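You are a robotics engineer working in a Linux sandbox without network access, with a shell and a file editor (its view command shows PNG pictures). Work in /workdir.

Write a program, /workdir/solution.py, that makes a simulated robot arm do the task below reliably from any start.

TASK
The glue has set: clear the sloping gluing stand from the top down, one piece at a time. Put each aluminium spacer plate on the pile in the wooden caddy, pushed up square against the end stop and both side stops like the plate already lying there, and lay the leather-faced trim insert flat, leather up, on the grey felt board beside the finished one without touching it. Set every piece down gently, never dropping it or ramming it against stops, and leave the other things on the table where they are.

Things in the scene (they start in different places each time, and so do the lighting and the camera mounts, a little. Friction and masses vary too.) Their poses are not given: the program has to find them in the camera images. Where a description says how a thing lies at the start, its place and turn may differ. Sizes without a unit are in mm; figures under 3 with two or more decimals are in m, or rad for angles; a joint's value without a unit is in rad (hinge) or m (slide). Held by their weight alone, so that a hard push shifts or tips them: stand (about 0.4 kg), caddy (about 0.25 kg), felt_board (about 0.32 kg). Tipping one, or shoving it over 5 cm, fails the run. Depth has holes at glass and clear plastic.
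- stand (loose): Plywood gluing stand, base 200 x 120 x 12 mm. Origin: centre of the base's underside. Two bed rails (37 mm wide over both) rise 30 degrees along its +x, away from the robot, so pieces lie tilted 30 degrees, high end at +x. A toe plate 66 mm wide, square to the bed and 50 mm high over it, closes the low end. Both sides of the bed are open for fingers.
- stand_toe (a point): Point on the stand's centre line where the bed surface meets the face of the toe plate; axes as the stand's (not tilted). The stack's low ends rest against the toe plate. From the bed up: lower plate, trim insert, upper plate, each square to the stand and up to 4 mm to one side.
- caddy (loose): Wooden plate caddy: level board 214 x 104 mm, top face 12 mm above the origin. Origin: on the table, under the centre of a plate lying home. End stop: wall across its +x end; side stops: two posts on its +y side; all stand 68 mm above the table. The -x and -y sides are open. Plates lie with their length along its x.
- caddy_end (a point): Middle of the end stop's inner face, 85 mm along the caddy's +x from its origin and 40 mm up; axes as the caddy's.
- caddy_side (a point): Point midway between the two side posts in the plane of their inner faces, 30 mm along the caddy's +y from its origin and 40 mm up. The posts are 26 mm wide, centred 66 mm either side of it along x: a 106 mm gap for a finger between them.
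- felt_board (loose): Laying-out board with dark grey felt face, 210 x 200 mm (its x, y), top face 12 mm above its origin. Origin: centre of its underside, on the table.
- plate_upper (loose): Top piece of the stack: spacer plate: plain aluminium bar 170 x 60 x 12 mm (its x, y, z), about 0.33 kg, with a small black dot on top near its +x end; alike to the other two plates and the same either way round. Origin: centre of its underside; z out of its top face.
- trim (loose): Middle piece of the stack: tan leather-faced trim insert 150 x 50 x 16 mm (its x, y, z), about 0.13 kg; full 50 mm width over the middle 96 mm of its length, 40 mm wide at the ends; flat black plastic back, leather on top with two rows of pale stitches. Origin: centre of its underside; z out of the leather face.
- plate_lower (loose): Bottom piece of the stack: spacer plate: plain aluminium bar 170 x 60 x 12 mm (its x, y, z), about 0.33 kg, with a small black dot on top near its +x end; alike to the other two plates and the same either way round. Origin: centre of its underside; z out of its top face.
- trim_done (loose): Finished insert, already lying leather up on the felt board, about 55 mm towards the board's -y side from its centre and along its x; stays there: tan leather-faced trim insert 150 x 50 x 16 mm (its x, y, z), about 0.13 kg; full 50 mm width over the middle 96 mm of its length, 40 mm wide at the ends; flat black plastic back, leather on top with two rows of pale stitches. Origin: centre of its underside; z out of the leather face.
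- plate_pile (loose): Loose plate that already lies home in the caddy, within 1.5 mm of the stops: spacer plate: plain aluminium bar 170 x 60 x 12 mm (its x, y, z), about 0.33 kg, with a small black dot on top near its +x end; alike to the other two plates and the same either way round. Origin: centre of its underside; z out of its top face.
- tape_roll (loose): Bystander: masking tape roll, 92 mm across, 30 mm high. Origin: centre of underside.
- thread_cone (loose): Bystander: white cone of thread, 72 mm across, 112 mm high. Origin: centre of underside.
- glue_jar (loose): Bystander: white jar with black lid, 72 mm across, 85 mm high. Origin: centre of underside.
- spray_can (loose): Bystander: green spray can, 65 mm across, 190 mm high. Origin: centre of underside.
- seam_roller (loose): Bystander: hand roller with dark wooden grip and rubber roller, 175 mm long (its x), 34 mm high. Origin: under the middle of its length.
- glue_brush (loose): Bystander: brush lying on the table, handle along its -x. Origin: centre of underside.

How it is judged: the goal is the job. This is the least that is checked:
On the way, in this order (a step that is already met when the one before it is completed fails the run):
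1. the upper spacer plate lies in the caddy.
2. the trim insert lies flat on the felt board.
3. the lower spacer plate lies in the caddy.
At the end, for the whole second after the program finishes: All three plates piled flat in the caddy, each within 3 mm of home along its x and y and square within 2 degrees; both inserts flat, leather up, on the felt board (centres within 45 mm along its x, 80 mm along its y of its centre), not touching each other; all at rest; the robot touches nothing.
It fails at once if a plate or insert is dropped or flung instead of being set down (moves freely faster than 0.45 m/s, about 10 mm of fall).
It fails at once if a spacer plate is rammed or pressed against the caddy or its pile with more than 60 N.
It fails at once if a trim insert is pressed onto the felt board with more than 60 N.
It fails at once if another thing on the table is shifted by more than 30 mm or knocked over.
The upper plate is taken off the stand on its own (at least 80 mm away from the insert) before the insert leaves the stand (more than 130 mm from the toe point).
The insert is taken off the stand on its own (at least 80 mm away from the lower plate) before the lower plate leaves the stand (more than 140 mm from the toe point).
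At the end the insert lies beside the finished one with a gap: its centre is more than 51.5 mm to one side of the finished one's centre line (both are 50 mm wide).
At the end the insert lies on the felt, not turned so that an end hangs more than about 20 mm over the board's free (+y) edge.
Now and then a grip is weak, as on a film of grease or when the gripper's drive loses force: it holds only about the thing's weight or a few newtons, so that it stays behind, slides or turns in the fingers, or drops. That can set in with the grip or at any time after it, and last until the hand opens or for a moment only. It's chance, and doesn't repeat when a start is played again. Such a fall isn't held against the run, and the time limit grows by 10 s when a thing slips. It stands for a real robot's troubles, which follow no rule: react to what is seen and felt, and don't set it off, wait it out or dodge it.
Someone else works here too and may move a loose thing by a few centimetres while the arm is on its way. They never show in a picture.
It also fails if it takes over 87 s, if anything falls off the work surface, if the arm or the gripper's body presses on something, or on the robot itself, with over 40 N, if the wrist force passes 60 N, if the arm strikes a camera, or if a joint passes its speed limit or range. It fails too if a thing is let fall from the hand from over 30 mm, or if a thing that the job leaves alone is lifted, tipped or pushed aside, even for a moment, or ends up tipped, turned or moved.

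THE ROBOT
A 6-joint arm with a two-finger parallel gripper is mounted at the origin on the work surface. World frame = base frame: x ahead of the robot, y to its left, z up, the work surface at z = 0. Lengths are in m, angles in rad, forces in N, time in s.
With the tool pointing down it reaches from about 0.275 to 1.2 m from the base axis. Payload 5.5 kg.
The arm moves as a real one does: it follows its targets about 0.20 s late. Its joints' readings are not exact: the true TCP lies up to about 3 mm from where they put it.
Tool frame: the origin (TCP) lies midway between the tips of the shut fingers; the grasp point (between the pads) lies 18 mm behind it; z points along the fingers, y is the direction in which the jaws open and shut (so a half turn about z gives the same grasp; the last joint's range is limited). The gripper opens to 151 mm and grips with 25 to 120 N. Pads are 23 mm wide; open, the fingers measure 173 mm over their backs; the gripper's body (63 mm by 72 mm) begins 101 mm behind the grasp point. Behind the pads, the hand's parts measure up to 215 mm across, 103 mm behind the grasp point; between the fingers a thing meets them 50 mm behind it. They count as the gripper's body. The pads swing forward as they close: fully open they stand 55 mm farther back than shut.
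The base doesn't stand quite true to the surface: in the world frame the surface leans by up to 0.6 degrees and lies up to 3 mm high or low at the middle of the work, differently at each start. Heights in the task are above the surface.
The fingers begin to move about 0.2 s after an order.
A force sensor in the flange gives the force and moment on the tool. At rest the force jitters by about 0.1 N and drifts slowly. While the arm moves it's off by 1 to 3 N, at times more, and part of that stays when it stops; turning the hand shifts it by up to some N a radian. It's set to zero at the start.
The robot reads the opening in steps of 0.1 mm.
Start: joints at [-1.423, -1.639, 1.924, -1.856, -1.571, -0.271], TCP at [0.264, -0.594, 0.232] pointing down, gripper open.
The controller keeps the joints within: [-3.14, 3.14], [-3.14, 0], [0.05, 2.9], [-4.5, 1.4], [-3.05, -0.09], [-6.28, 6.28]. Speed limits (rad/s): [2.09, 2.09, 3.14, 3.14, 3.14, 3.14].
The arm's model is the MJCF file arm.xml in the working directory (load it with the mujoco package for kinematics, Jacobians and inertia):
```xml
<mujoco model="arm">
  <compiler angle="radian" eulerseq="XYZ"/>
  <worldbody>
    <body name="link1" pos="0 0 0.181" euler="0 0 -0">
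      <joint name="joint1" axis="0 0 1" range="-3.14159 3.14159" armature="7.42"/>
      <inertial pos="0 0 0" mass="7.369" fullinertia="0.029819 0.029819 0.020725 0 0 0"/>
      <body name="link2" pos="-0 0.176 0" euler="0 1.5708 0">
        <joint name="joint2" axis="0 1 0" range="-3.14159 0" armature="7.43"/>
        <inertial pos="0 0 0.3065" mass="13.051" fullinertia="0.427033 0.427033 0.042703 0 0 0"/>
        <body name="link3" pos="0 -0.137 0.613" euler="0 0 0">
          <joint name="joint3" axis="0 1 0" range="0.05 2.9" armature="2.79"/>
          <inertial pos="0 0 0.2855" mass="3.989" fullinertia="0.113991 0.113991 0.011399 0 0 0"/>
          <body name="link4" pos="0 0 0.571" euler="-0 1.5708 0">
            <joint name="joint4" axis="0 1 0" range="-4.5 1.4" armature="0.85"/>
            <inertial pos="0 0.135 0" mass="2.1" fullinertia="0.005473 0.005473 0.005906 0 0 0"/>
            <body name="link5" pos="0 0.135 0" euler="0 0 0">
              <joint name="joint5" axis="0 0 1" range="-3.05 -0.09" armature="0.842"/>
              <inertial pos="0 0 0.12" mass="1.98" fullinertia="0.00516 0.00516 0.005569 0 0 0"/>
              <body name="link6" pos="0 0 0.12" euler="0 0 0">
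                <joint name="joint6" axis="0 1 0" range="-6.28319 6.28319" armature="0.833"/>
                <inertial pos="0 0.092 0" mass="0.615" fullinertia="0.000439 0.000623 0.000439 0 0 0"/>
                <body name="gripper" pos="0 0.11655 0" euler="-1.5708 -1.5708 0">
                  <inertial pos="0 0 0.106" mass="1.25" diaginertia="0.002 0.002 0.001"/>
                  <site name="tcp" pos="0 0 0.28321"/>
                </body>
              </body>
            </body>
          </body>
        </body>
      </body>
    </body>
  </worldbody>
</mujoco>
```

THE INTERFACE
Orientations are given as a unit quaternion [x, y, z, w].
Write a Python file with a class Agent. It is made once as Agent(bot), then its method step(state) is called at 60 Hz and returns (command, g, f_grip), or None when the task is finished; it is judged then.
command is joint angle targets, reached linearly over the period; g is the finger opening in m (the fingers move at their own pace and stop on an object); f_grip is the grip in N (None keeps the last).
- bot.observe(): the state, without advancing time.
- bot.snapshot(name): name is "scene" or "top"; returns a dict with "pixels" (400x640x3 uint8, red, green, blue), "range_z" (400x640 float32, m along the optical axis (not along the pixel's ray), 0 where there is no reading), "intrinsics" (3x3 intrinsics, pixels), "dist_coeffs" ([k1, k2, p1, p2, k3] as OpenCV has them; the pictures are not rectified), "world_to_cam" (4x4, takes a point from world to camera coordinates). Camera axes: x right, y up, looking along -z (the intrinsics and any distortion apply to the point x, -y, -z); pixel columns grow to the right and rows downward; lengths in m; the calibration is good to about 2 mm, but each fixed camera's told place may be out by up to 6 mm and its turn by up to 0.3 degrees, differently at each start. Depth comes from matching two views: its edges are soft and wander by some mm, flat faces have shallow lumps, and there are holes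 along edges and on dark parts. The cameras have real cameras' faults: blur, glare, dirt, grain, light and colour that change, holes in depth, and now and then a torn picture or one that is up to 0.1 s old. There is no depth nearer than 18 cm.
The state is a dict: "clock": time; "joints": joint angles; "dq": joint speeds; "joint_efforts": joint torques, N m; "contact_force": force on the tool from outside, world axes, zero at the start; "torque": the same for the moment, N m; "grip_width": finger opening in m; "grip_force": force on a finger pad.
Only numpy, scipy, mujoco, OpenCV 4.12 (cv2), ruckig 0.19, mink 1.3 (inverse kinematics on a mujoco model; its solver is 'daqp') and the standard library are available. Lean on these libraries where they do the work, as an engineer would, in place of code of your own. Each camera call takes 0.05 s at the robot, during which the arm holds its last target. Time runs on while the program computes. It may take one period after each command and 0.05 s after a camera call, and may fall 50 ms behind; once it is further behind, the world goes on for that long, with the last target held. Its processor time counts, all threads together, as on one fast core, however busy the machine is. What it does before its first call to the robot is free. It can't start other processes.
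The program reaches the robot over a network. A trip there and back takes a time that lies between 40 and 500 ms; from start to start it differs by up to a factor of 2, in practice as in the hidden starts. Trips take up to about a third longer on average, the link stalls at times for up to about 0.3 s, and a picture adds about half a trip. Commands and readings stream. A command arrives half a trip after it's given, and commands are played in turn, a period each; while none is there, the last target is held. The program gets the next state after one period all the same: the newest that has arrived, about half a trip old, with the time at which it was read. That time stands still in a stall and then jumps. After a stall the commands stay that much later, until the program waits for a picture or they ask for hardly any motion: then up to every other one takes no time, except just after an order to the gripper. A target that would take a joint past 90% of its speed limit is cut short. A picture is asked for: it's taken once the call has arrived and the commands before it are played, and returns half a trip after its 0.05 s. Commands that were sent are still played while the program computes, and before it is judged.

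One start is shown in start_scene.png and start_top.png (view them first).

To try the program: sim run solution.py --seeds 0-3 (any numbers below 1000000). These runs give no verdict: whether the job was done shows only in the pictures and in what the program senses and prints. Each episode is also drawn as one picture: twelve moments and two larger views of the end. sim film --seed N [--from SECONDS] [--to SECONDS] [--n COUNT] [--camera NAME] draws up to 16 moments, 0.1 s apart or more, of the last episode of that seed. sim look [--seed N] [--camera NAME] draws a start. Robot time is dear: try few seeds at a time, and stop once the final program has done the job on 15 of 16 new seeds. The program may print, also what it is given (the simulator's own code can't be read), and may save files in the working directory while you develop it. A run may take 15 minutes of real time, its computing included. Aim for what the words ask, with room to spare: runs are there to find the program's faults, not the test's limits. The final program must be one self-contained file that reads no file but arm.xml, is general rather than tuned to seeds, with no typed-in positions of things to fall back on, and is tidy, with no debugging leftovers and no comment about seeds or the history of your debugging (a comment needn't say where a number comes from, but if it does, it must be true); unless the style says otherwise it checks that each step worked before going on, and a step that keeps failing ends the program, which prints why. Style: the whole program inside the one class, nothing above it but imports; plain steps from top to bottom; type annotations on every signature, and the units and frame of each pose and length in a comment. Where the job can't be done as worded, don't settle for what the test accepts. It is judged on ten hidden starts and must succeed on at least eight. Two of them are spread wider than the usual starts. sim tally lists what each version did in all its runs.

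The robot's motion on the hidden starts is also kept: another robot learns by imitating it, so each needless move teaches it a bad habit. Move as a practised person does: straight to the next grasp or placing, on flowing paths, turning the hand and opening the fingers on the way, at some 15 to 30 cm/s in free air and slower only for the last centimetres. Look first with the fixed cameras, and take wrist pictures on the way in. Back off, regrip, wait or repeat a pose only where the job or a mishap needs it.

View /workdir/start_scene.png

View /workdir/start_top.png

```bash
cd /workdir; ls -la; sim --help; sim run --help; sim look --help; sim film --help; nproc; python -V
```

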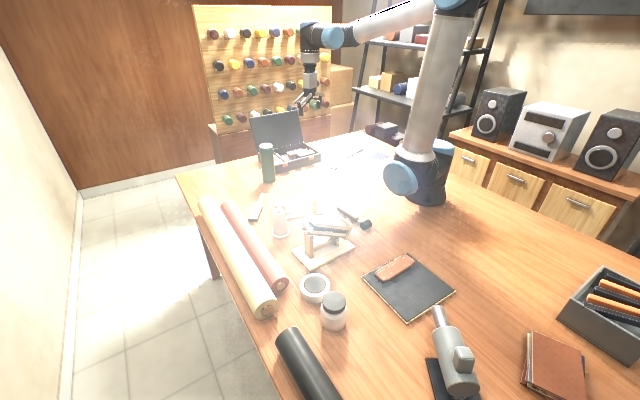

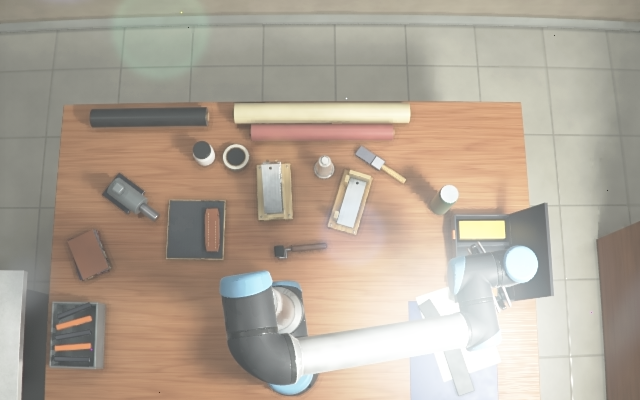

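```text
total 580
drwxr-xr-x  3 agent agent   4096 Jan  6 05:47 .
drwxr-xr-x 23 root  root    4096 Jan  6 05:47 ..
-rw-r--r--  1 agent agent   1917 Jan  1  1970 arm.xml
drwxr-xr-x  2 agent agent   4096 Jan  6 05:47 pics
-rw-r--r--  1 agent agent 328682 Jan  1  1970 start_scene.png
-rw-r--r--  1 agent agent 244206 Jan  1  1970 start_top.png
usage: sim [-h] {run,look,film,tally} ...

positional arguments:
  {run,look,film,tally}

options:
  -h, --help            show this help message and exit
usage: sim run [-h] [--seeds SEEDS] [--film] program

positional arguments:
  program

options:
  -h, --help     show this help message and exit
  --seeds SEEDS
  --film
usage: sim look [-h] [--seed SEED] [--camera CAMERA]

options:
  -h, --help       show this help message and exit
  --seed SEED
  --camera CAMERA
usage: sim film [-h] [--seed SEED] [--from START] [--to STOP] [--n N]
                [--camera CAMERA]

options:
  -h, --help       show this help message and exit
  --seed SEED
  --from START
  --to STOP
  --n N
  --camera CAMERA
4
Python 3.13.15
```

```bash
cd /workdir; mkdir -p data; ls pics; cat > cap.py <<'E'
import numpy as np, pickle, time, os
class Agent:
    def __init__(s, bot):
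        s.bot=bot
        out={'state':bot.observe(),'top':[],'scene':[],'t':[]}
        for i in range(4):
            for n in ('top','scene'):
                out[n].append(bot.snapshot(n)); out['t'].append(bot.observe()['clock'])
        k=len(os.listdir('/workdir/data'))
        f='/workdir/data/cap_%d.pkl'%time.time_ns()
        pickle.dump(out,open(f,'wb'))
        print(f,out['t'],out['state'])
        for n in ('top','scene'):
            print({k:v for k,v in out[n][0].items() if k not in('pixels','range_z')})
    def step(s,st): return None
E
time sim run cap.py --seeds 0-3; ls -la data pics
```

```text
seed 0: ran (2.32 s)
  peaks (forces smoothed over 0.04 s; joint_speed as a share of its limit): {'wrist_N': 0.03, 'joint_speed': 0.0}
  printed:
    /workdir/data/cap_1799214459746022080.pkl [0.0917, 0.2083, 0.35, 0.475, 0.5833, 0.6917, 0.875, 0.9917] {'clock': 0.0, 'joints': array([-1.42301194, -1.63870645,  1.92422268, -1.85629558, -1.57080027,
           -0.27103089]), 'dq': array([ 0.00070737, -0.00041127, -0.00161402, -0.00032714, -0.00124484,
           -0.00047977]), 'joint_efforts': array([-2.05337028e-01, -3.97630520e+01, -4.73019799e+01, -4.53970607e+00,
           -6.35360340e-03,  1.40595525e-03]), 'contact_force': array([0., 0., 0.]), 'torque': array([-5.54962279e-05, -7.80849656e-04,  4.72344078e-04]), 'grip_force': 0.0, 'grip_width': 0.150849}
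    {'intrinsics': array([[676.6,   0. , 313. ],
           [  0. , 676.6, 206.1],
           [  0. ,   0. ,   1. ]]), 'dist_coeffs': array([-0.1741,  0.    ,  0.    ,  0.    ,  0.    ]), 'world_to_cam': array([[-0.01671068, -0.99983014, -0.00777397, -0.06886184],
           [ 0.97840014, -0.01795374,  0.20593891, -0.52651295],
           [-0.20604351, -0.00416468,  0.97853397, -2.22060969],
           [ 0.        ,  0.        ,  0.        ,  1.        ]])}
    {'intrinsics': array([[290.55555556,   0.        , 319.77777778],
           [  0.        , 290.55555556, 199.77777778],
           [  0.        ,   0.        ,   1.        ]]), 'dist_coeffs': array([0., 0., 0., 0., 0.]), 'world_to_cam': array([[-0.82231363,  0.56891053,  0.01187864,  0.44692806],
           [-0.32336365, -0.48436897,  0.81290999,  0.06064532],
           [ 0.4682267 ,  0.66462584,  0.58226819, -1.40447815],
           [ 0.        ,  0.        ,  0.        ,  1.        ]])}
seed 1: ran (2.24 s)
  peaks (forces smoothed over 0.04 s; joint_speed as a share of its limit): {'wrist_N': 0.08, 'joint_speed': 0.0}
  printed:
    /workdir/data/cap_1799214460417439588.pkl [0.0917, 0.2083, 0.3333, 0.45, 0.575, 0.6917, 0.8, 0.9167] {'clock': 0.0, 'joints': array([-1.42299762, -1.63869314,  1.92420253, -1.85630978, -1.57079617,
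           -0.27099258]), 'dq': array([-6.47262146e-05,  3.82509964e-04, -1.14479668e-03, -6.06486229e-04,
            2.24719712e-03,  1.21072070e-03]), 'joint_efforts': array([ 3.21718407e-01, -4.01708028e+01, -4.72237425e+01, -4.52442812e+00,
            2.57875745e-02,  3.32378824e-03]), 'contact_force': array([0., 0., 0.]), 'torque': array([0.00905049, 0.00603331, 0.00341032]), 'grip_force': 0.0, 'grip_width': 0.150849}
    {'intrinsics': array([[676.6,   0. , 313. ],
           [  0. , 676.6, 206.1],
           [  0. ,   0. ,   1. ]]), 'dist_coeffs': array([-0.1741,  0.    ,  0.    ,  0.    ,  0.    ]), 'world_to_cam': array([[-0.03061611, -0.99949368, -0.00866219, -0.04127859],
           [ 0.97897094, -0.03173393,  0.20151641, -0.52246967],
           [-0.20168927, -0.00231038,  0.97944683, -2.24410884],
           [ 0.        ,  0.        ,  0.        ,  1.        ]])}
    {'intrinsics': array([[290.55555556,   0.        , 319.77777778],
           [  0.        , 290.55555556, 199.77777778],
           [  0.        ,   0.        ,   1.        ]]), 'dist_coeffs': array([0., 0., 0., 0., 0.]), 'world_to_cam': array([[-0.81065208,  0.58539007,  0.01271486,  0.43984897],
           [-0.32261079, -0.46466474,  0.82462656,  0.073409  ],
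           [ 0.48863634,  0.66438329,  0.56553459, -1.37744425],
           [ 0.        ,  0.        ,  0.        ,  1.        ]])}
seed 2: ran (2.46 s)
  peaks (forces smoothed over 0.04 s; joint_speed as a share of its limit): {'wrist_N': 0.03, 'joint_speed': 0.0}
  printed:
    /workdir/data/cap_1799214459507378328.pkl [0.2167, 0.35, 0.475, 0.6, 0.7333, 0.8667, 0.9917, 1.1333] {'clock': 0.0, 'joints': array([-1.42297797, -1.63869269,  1.92421185, -1.8562968 , -1.57081188,
           -0.27098137]), 'dq': array([-0.00057   , -0.00072879,  0.00111063,  0.00040255,  0.00092513,
           -0.00110991]), 'joint_efforts': array([-3.28592932e-01, -3.96808285e+01, -4.73181388e+01, -4.54348160e+00,
           -1.27528989e-02, -2.47281314e-03]), 'contact_force': array([0., 0., 0.]), 'torque': array([-0.00013894,  0.00131484,  0.00099151]), 'grip_force': 0.0, 'grip_width': 0.150849}
    {'intrinsics': array([[676.6,   0. , 313. ],
           [  0. , 676.6, 206.1],
           [  0. ,   0. ,   1. ]]), 'dist_coeffs': array([-0.1741,  0.    ,  0.    ,  0.    ,  0.    ]), 'world_to_cam': array([[-0.04784922, -0.99884451, -0.00448278, -0.05071951],
           [ 0.97624112, -0.04771502,  0.21136829, -0.53467297],
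           [-0.21133795,  0.00573753,  0.97739621, -2.24107108],
           [ 0.        ,  0.        ,  0.        ,  1.        ]])}
    {'intrinsics': array([[290.55555556,   0.        , 319.77777778],
           [  0.        , 290.55555556, 199.77777778],
           [  0.        ,   0.        ,   1.        ]]), 'dist_coeffs': array([0., 0., 0., 0., 0.]), 'world_to_cam': array([[-0.81567904,  0.57819622, -0.01889006,  0.46815689],
           [-0.34388874, -0.45835939,  0.81954085,  0.07969985],
           [ 0.46519699,  0.67497837,  0.57270932, -1.40440781],
           [ 0.        ,  0.        ,  0.        ,  1.        ]])}
seed 3: ran (2.49 s)
  peaks (forces smoothed over 0.04 s; joint_speed as a share of its limit): {'wrist_N': 0.04, 'joint_speed': 0.0}
  printed:
    /workdir/data/cap_1799214459492447974.pkl [0.1167, 0.2667, 0.4167, 0.5667, 0.7083, 0.8667, 1.0167, 1.1667] {'clock': 0.0, 'joints': array([-1.42299206, -1.63869529,  1.92419737, -1.85629849, -1.57077675,
           -0.2710003 ]), 'dq': array([-9.62845503e-04,  1.03197064e-03, -1.79429791e-04,  1.38201158e-03,
           -1.29889471e-06, -9.79775931e-04]), 'joint_efforts': array([-4.55682000e-01, -4.01217635e+01, -4.72353087e+01, -4.52220531e+00,
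           -3.43493428e-02, -4.90023003e-04]), 'contact_force': array([0., 0., 0.]), 'torque': array([-0.00712495,  0.00111596,  0.00543153]), 'grip_force': 0.0, 'grip_width': 0.150849}
    {'intrinsics': array([[676.6,   0. , 313. ],
           [  0. , 676.6, 206.1],
           [  0. ,   0. ,   1. ]]), 'dist_coeffs': array([-0.1741,  0.    ,  0.    ,  0.    ,  0.    ]), 'world_to_cam': array([[ 2.30051253e-02, -9.99733639e-01, -1.84792396e-03,
            -6.74134447e-02],
           [ 9.79036489e-01,  2.21545970e-02,  2.02476487e-01,
            -5.03135389e-01],
           [-2.02381615e-01, -6.46718192e-03,  9.79285381e-01,
            -2.24325298e+00],
           [ 0.00000000e+00,  0.00000000e+00,  0.00000000e+00,
             1.00000000e+00]])}
    {'intrinsics': array([[290.55555556,   0.        , 319.77777778],
           [  0.        , 290.55555556, 199.77777778],
           [  0.        ,   0.        ,   1.        ]]), 'dist_coeffs': array([0., 0., 0., 0., 0.]), 'world_to_cam': array([[-0.81649995,  0.57719179, -0.01332192,  0.46715502],
           [-0.34283015, -0.46614604,  0.81558283,  0.07830652],
           [ 0.46453776,  0.6704905 ,  0.57848696, -1.39376543],
           [ 0.        ,  0.        ,  0.        ,  1.        ]])}
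4 run
data:
total 56040
drwxr-xr-x 2 agent agent     4096 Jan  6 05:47 .
drwxr-xr-x 4 agent agent     4096 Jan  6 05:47 ..
-rw-r--r-- 1 agent agent 14340351 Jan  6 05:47 cap_1799214459492447974.pkl
-rw-r--r-- 1 agent agent 14340351 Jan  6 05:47 cap_1799214459507378328.pkl
-rw-r--r-- 1 agent agent 14340351 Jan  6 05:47 cap_1799214459746022080.pkl
-rw-r--r-- 1 agent agent 14340351 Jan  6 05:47 cap_1799214460417439588.pkl

pics:
total 8
drwxr-xr-x 2 agent agent 4096 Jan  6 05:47 .
drwxr-xr-x 4 agent agent 4096 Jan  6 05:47 ..

real	0m11.327s
user	0m0.030s
sys	0m0.007s
```

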